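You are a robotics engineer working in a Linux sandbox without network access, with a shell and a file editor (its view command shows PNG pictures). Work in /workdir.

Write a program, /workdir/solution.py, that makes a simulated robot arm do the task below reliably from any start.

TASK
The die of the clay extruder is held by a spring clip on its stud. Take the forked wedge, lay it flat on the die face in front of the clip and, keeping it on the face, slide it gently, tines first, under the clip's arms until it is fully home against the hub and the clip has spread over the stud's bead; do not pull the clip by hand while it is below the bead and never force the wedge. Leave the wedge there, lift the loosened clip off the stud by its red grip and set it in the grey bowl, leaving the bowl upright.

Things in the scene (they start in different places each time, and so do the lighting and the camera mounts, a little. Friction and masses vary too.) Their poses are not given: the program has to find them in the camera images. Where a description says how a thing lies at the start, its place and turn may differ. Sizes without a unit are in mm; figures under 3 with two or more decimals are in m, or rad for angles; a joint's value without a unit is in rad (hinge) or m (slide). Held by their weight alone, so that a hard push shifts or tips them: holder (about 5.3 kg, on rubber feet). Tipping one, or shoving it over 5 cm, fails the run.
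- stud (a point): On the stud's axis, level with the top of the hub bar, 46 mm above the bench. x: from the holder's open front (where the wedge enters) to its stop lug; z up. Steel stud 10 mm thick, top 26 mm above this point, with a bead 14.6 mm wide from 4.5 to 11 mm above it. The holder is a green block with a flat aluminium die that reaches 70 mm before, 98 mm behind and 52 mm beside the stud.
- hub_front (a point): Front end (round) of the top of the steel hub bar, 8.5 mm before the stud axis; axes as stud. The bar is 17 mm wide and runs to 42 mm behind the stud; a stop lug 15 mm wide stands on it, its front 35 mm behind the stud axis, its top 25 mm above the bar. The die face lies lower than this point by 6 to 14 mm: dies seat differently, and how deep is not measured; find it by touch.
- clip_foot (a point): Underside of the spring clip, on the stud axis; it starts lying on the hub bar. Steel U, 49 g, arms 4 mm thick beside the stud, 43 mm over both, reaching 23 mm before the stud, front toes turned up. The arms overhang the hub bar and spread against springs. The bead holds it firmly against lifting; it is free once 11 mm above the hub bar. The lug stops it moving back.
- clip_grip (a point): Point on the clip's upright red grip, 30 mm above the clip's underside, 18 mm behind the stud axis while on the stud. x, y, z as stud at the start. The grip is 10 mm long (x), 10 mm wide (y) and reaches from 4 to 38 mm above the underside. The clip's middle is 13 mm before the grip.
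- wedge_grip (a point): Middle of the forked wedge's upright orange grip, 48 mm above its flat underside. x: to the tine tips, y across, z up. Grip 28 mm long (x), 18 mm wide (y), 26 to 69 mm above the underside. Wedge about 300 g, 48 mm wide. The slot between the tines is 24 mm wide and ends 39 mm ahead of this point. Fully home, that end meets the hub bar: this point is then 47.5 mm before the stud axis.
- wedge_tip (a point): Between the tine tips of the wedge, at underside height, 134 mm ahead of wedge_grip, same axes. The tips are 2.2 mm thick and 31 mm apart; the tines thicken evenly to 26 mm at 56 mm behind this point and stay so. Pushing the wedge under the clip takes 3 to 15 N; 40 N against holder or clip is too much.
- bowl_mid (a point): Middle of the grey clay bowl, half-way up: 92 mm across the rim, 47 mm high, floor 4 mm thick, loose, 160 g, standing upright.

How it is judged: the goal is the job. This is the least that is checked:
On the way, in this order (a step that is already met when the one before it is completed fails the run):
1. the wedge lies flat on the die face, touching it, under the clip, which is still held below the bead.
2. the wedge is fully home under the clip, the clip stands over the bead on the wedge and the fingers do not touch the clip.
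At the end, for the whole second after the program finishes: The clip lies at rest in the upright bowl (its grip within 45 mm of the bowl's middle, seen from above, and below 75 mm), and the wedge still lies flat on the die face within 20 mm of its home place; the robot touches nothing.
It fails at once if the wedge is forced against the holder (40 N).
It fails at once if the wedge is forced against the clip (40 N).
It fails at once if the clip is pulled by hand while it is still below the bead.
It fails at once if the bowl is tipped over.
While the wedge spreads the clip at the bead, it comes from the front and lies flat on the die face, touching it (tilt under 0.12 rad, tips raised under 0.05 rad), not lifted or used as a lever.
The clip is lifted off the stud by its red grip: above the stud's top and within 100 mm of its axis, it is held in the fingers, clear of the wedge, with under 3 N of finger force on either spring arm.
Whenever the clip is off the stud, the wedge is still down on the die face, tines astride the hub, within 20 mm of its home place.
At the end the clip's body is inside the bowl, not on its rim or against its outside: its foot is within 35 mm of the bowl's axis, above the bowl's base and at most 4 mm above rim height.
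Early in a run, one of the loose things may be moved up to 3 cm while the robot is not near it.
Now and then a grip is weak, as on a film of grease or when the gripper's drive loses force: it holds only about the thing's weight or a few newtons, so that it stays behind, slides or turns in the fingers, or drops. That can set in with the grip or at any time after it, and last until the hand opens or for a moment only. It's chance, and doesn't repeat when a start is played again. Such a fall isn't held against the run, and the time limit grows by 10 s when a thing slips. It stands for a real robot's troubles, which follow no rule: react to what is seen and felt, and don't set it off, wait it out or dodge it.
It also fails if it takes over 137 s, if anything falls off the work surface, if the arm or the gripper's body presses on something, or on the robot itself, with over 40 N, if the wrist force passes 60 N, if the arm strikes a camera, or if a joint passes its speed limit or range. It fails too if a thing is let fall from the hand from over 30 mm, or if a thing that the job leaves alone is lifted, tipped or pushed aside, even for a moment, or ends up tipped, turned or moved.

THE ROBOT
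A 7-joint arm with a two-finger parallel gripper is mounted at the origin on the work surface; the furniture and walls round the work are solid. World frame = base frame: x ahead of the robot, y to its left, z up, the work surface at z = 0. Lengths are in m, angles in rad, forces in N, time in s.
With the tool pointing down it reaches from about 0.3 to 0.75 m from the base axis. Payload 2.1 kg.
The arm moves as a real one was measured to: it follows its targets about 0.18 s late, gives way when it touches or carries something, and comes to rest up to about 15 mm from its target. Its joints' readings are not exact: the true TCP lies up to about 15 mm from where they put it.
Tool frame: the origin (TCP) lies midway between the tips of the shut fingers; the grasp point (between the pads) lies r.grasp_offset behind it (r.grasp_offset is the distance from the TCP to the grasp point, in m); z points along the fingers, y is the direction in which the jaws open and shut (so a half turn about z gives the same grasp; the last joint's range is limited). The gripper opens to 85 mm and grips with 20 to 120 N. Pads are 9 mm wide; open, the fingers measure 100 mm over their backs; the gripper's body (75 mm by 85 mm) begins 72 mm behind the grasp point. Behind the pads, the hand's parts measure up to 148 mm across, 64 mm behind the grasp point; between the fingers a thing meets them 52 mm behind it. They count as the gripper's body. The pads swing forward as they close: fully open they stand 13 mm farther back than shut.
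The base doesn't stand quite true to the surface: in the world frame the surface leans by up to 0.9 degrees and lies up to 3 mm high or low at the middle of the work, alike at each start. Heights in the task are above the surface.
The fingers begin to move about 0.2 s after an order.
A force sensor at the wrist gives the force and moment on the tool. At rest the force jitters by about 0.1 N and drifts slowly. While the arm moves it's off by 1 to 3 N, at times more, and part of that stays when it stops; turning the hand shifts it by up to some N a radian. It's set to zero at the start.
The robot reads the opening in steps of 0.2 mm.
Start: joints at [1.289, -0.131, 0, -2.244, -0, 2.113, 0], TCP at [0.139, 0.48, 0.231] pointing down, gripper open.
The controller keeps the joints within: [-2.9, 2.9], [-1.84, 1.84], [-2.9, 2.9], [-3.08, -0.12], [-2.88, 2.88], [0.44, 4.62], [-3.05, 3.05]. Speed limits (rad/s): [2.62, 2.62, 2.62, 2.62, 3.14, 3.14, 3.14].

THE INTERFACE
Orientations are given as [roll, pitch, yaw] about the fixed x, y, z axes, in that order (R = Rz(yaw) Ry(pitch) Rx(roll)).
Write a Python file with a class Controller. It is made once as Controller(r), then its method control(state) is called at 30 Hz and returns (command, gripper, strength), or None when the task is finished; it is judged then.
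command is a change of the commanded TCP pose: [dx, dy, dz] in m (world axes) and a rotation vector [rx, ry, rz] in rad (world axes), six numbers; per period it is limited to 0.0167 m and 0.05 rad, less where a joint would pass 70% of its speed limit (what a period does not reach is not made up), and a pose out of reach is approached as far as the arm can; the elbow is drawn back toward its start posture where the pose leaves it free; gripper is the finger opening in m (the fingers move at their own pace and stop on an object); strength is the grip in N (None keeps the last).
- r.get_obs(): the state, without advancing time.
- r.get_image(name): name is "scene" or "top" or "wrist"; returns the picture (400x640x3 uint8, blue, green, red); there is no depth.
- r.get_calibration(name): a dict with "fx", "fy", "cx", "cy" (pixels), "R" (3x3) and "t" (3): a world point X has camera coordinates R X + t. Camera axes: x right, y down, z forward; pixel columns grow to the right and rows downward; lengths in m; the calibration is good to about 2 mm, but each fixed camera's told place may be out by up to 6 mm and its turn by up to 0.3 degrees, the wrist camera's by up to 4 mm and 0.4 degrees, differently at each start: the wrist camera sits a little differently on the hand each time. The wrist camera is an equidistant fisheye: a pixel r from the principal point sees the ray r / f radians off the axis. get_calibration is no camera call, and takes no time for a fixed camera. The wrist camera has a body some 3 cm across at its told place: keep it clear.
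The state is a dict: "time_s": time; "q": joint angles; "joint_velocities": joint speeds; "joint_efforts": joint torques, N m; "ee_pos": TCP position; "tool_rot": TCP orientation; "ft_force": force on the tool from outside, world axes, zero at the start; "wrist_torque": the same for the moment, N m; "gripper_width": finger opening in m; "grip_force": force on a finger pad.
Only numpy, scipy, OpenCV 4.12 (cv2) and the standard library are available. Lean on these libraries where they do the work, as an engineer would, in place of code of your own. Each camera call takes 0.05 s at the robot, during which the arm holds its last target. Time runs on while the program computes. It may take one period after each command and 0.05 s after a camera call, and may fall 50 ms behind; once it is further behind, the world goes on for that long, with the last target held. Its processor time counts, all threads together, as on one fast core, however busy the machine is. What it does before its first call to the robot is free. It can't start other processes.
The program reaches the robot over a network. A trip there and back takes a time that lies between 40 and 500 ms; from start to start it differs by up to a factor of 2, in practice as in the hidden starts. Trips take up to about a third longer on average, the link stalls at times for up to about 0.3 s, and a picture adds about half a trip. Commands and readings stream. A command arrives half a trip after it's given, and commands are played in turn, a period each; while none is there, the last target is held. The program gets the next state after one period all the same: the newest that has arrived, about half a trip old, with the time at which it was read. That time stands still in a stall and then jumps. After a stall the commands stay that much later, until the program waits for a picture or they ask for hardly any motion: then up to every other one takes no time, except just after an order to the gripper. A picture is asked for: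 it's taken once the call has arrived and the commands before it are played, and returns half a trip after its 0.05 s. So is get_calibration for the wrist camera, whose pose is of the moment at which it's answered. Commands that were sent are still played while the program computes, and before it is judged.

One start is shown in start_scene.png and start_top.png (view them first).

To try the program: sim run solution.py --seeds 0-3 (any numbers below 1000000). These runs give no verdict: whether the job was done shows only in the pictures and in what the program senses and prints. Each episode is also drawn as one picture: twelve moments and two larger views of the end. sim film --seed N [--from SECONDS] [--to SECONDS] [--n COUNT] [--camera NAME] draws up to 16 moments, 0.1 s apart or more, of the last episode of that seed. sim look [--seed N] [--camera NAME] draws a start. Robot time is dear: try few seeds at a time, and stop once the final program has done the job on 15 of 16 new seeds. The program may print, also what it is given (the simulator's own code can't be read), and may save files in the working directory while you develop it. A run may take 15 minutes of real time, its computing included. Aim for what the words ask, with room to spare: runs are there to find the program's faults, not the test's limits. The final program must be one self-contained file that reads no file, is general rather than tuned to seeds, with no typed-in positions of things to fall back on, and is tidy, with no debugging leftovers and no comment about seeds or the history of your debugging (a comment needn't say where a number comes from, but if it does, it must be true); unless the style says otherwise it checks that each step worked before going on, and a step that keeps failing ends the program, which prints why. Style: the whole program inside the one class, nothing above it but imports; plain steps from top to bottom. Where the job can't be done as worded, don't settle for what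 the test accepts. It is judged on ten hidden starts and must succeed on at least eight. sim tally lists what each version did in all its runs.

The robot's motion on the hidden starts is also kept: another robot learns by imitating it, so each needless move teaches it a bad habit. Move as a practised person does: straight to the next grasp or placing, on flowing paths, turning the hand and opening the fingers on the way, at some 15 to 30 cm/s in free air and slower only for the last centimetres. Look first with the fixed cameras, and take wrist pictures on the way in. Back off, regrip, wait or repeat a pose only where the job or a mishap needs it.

```bash
cd /workdir; ls -la; sim --help; nproc; python3 -V
```

View /workdir/start_scene.png

View /workdir/start_top.png

```text
total 804
drwxr-xr-x  3 agent agent   4096 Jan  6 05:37 .
drwxr-xr-x 23 root  root    4096 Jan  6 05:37 ..
drwxr-xr-x  2 agent agent   4096 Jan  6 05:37 pics
-rw-r--r--  1 agent agent 384532 Jan  1  1970 start_scene.png
-rw-r--r--  1 agent agent 422927 Jan  1  1970 start_top.png
usage: sim [-h] {run,look,film,tally} ...

positional arguments:
  {run,look,film,tally}

options:
  -h, --help            show this help message and exit
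4
Python 3.13.15
```

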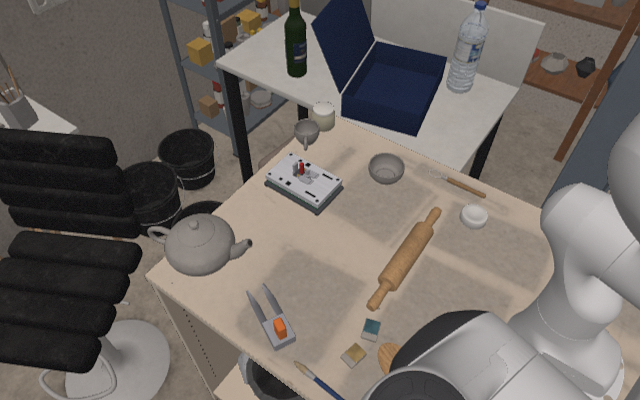

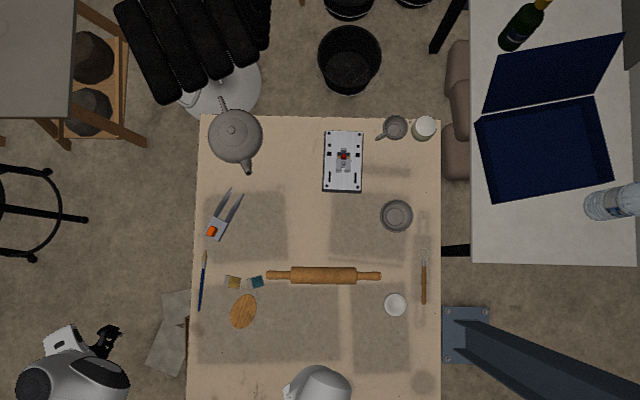

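```bash
cd /workdir; for c in run look film tally; do sim $c -h; done; for s in 1 2 3 4 5 6; do sim look --seed $s; done; ls pics
```

```text
usage: sim run [-h] [--seeds SEEDS] [--film] program

positional arguments:
  program

options:
  -h, --help     show this help message and exit
  --seeds SEEDS
  --film
usage: sim look [-h] [--seed SEED] [--camera CAMERA]

options:
  -h, --help       show this help message and exit
  --seed SEED
  --camera CAMERA
usage: sim film [-h] [--seed SEED] [--from START] [--to STOP] [--n N]
                [--camera CAMERA]

options:
  -h, --help       show this help message and exit
  --seed SEED
  --from START
  --to STOP
  --n N
  --camera CAMERA
usage: sim tally [-h] [program]

positional arguments:
  program

options:
  -h, --help  show this help message and exit
picture: /workdir/pics/look_1.png
picture: /workdir/pics/look_2.png
picture: /workdir/pics/look_3.png
picture: /workdir/pics/look_4.png
picture: /workdir/pics/look_5.png
picture: /workdir/pics/look_6.png
look_1.png
look_2.png
look_3.png
look_4.png
look_5.png
look_6.png
```

```bash
cd /workdir; python3 -c "
import cv2
print(cv2.imread('pics/look_1.png').shape)"; sim look --seed 1 --camera wrist;  sim look --seed 1 --camera top; ls pics
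```

View /workdir/pics/look_2.png

```text
(400, 640, 3)
picture: /workdir/pics/look_7.png
picture: /workdir/pics/look_8.png
look_1.png
look_2.png
look_3.png
look_4.png
look_5.png
look_6.png
look_7.png
look_8.png
```

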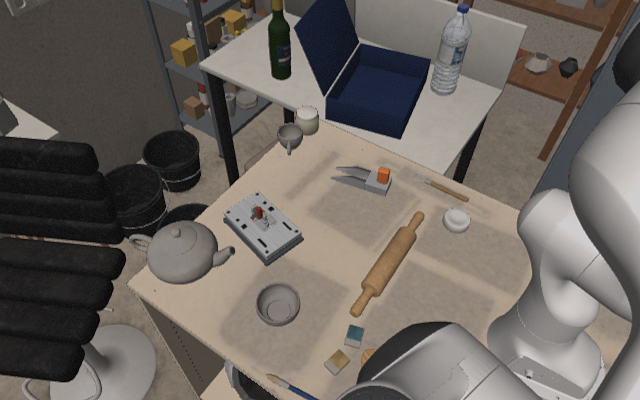

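```bash
cd /workdir; mkdir -p looks; for s in $(seq 0 23); do for c in top scene; do p=$(sim look --seed $s --camera $c | awk '{print $2}'); mv $p looks/${c}_$s.png; done; done
python3 -c "
import cv2,numpy as np
im=[cv2.resize(cv2.imread(f'looks/top_{s}.png')[80:330,170:470],None,fx=1.5,fy=1.5,interpolation=cv2.INTER_CUBIC) for s in range(16)]
cv2.imwrite('m.png',np.vstack([np.hstack(im[i*4:i*4+4]) for i in range(4)]))"
```

View /workdir/m.png

View /workdir/pics/look_7.png

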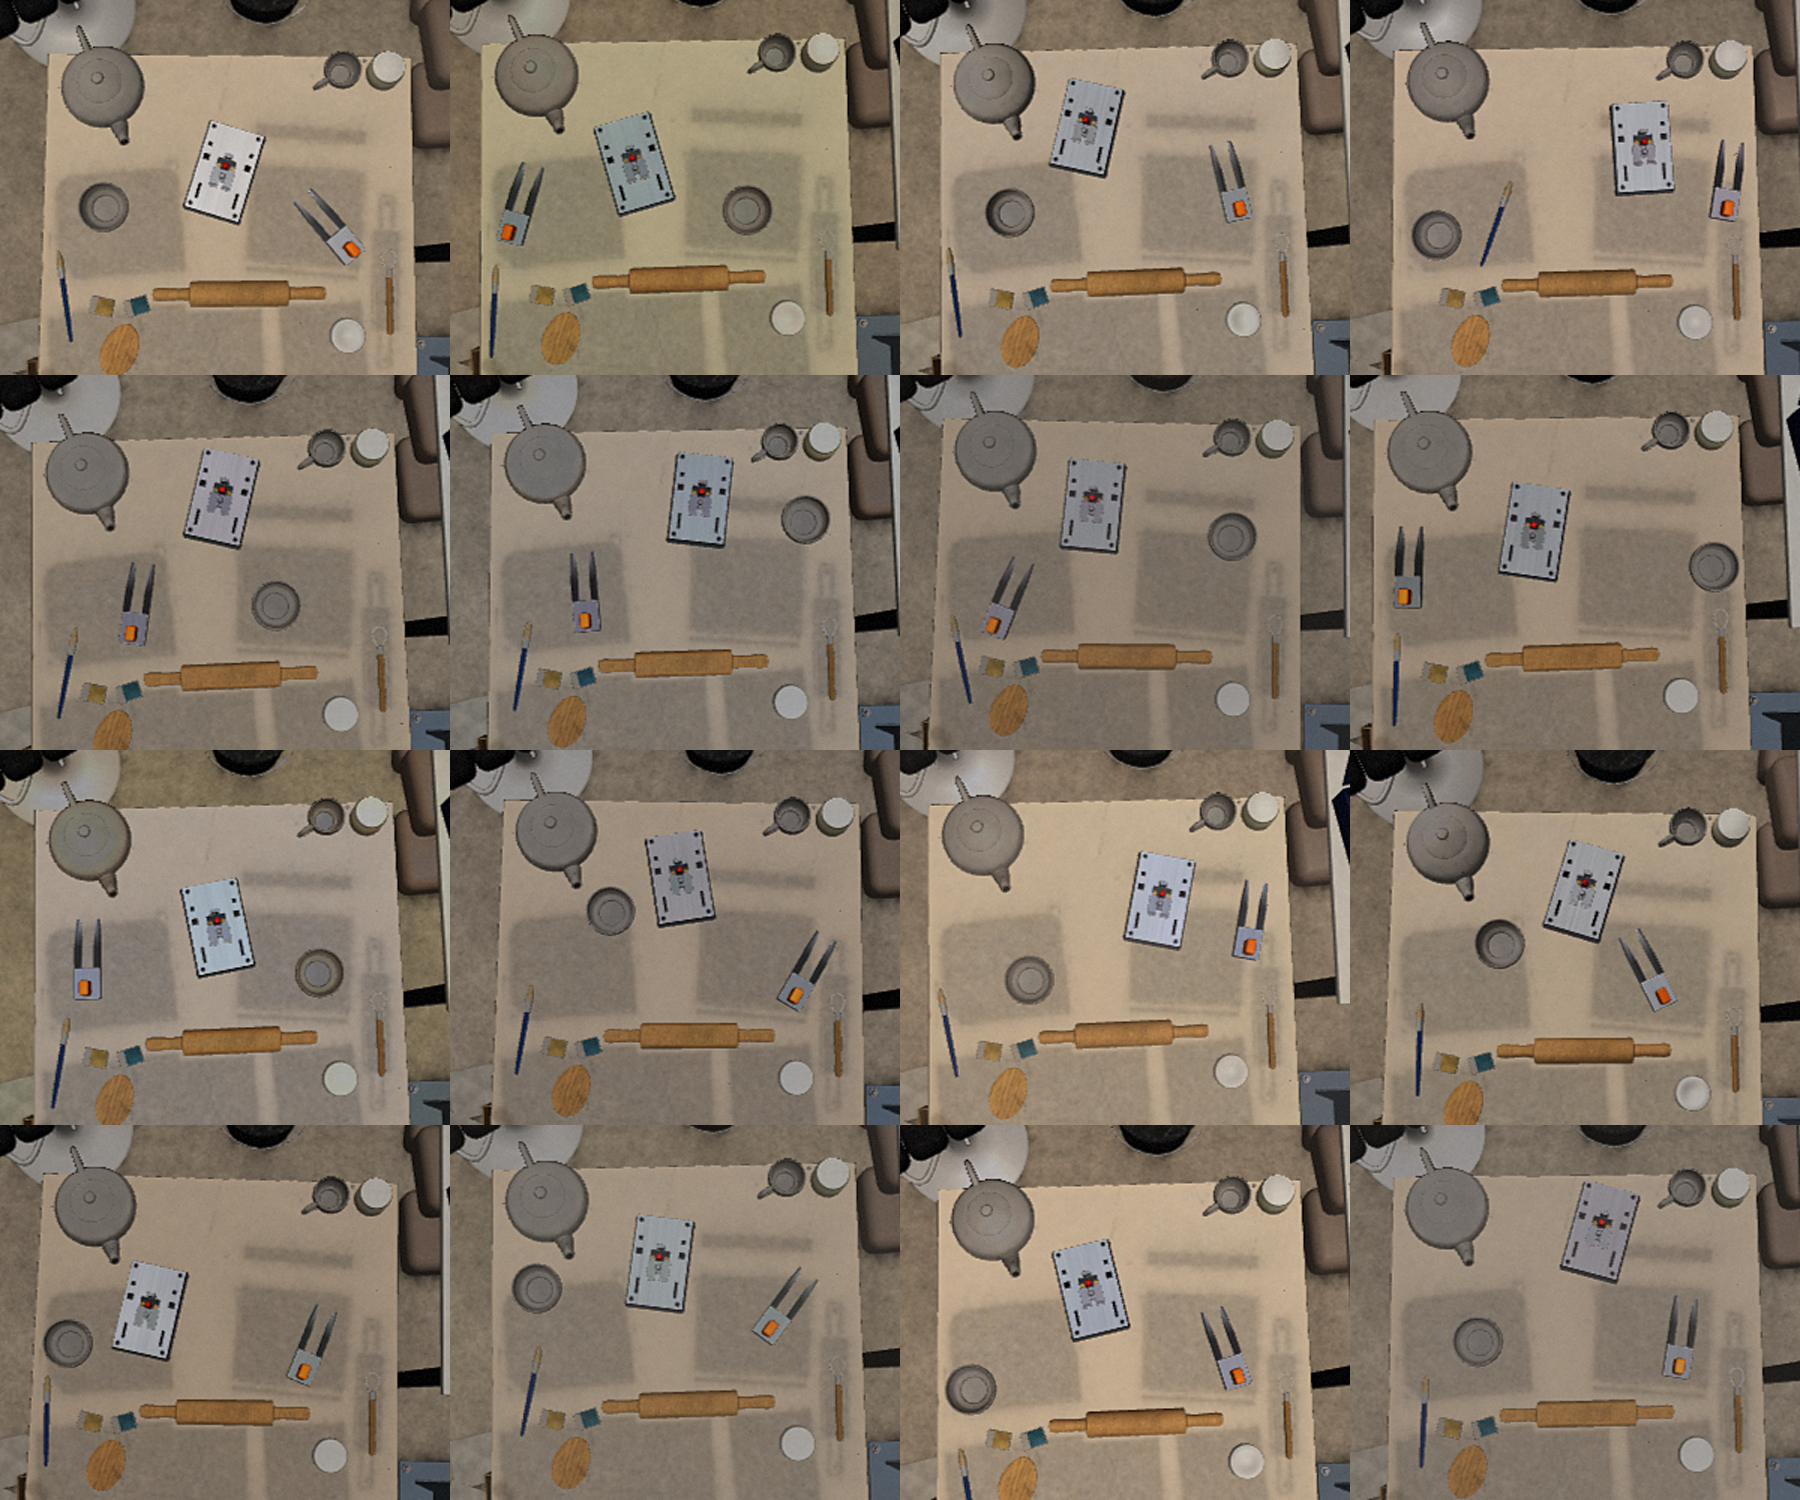

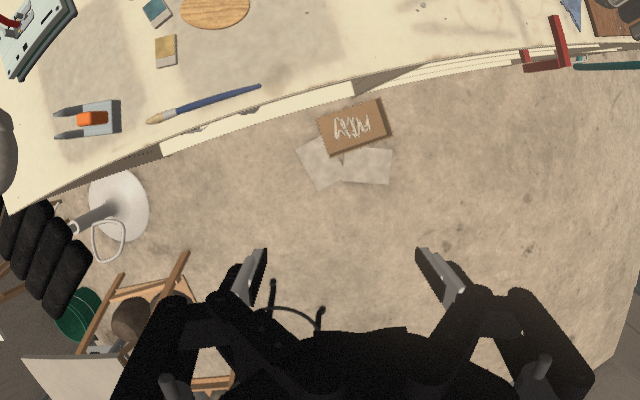

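```bash
cd /workdir; mkdir -p d; cat > probe0.py <<'E'
import numpy as np, cv2, pickle, time, os
class Controller:
    def __init__(s, r):
        s.r=r; s.n=0
    def control(s, st):
        r=s.r
        if s.n==0:
            np.set_printoptions(precision=4,suppress=True)
            print(st, r.grasp_offset, [a for a in dir(r) if a[0]!='_'])
            d={}
            for c in ('top','scene','wrist'):
                d[c]=(r.get_image(c), r.get_calibration(c)); print(c,d[c][1], r.get_obs()['time_s'])
            d['st']=st
            pickle.dump(d,open(f'd/p0_{len(os.listdir("d"))}.pk','wb'))
        s.n+=1
        print(st['time_s'])
        if s.n>4: return None
        return np.zeros(6),0.085,None
E
sim run probe0.py --seeds 0-1; ls d
```

```text
seed 0: ran (3.62 s)
  peaks (forces smoothed over 0.04 s; joint_speed as a share of its limit): {'wrist_N': 0.04, 'joint_speed': 0.0}
  printed:
    {'time_s': 0.0, 'q': array([ 1.289 , -0.1321,  0.    , -2.2429, -0.    ,  2.1124,  0.    ]), 'joint_velocities': array([-0.0007, -0.0004, -0.0006, -0.0003,  0.0005,  0.0005,  0.0003]), 'joint_efforts': array([ -0.0163, -25.9388,  -0.1192,  22.948 ,   0.6881,   2.3307,
             0.1437]), 'ee_pos': array([0.1392, 0.4807, 0.2322]), 'tool_rot': array([ 3.1416, -0.0016,  1.289 ]), 'ft_force': array([0., 0., 0.]), 'wrist_torque': array([-0.0027, -0.0017, -0.004 ]), 'grip_force': 0.0, 'gripper_width': 0.085436} 0.0187 ['MotionError', 'get_calibration', 'get_image', 'get_obs', 'grasp_offset']
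    top {'fx': 545.741920572884, 'fy': 545.741920572884, 'cx': 318.160418304928, 'cy': 194.32428684026038, 'R': array([[ 0.0027, -1.    ,  0.0066],
           [-0.9934, -0.0034, -0.1148],
           [ 0.1149, -0.0062, -0.9934]]), 't': array([0.02  , 0.543 , 1.4977])} 0.3667
    scene {'fx': 471.38451620421233, 'fy': 471.38451620421233, 'cx': 314.6604318333949, 'cy': 205.10580716849086, 'R': array([[-0.848 , -0.5298, -0.0128],
           [-0.4031,  0.6605, -0.6335],
           [ 0.344 , -0.532 , -0.7737]]), 't': array([0.4244, 0.2559, 0.9546])} 0.9583
    wrist {'fx': 309.70691628693146, 'fy': 309.70691628693146, 'cx': 317.1996201376521, 'cy': 197.88566597737727, 'R': array([[-0.9603,  0.2791,  0.0001],
           [ 0.2689,  0.9251,  0.2681],
           [ 0.0747,  0.2574, -0.9634]]), 't': array([ 0.0156, -0.5158,  0.2746])} 1.8083
    0.0
    1.85
    1.8833
    1.9083
    1.9417
seed 1: ran (3.4 s)
  peaks (forces smoothed over 0.04 s; joint_speed as a share of its limit): {'wrist_N': 0.04, 'joint_speed': 0.0}
  printed:
    {'time_s': 0.0, 'q': array([ 1.289 , -0.1321,  0.    , -2.2429,  0.    ,  2.1124, -0.    ]), 'joint_velocities': array([-0.0006, -0.0002,  0.0007,  0.0004,  0.0006, -0.0001,  0.0005]), 'joint_efforts': array([ -0.0136, -25.9186,  -0.1095,  22.972 ,   0.706 ,   2.3384,
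             0.1434]), 'ee_pos': array([0.1392, 0.4807, 0.2322]), 'tool_rot': array([-3.1416, -0.0016,  1.289 ]), 'ft_force': array([0., 0., 0.]), 'wrist_torque': array([ 0.004 , -0.0091,  0.0027]), 'grip_force': 0.0, 'gripper_width': 0.085436} 0.0187 ['MotionError', 'get_calibration', 'get_image', 'get_obs', 'grasp_offset']
    top {'fx': 545.741920572884, 'fy': 545.741920572884, 'cx': 318.160418304928, 'cy': 194.32428684026038, 'R': array([[-0.0192, -0.9998,  0.0085],
           [-0.9955,  0.0184, -0.0933],
           [ 0.0931, -0.0103, -0.9956]]), 't': array([0.0144, 0.5092, 1.5048])} 0.325
    scene {'fx': 471.38451620421233, 'fy': 471.38451620421233, 'cx': 314.6604318333949, 'cy': 205.10580716849086, 'R': array([[-0.8148, -0.5797, -0.0005],
           [-0.4483,  0.6306, -0.6336],
           [ 0.3676, -0.516 , -0.7737]]), 't': array([0.4608, 0.2763, 0.9479])} 0.8417
    wrist {'fx': 309.70691628693146, 'fy': 309.70691628693146, 'cx': 317.1996201376521, 'cy': 197.88566597737727, 'R': array([[-0.9603,  0.2791,  0.0001],
           [ 0.2689,  0.9251,  0.2681],
           [ 0.0747,  0.2574, -0.9634]]), 't': array([ 0.0156, -0.5158,  0.2746])} 1.6583
    0.0
    1.7083
    1.7417
    1.775
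    1.8167
seed 0 drawn, picture: /workdir/pics/film_2_0.png
seed 1 drawn, picture: /workdir/pics/film_2_1.png
2 run
p0_0.pk
p0_1.pk
```

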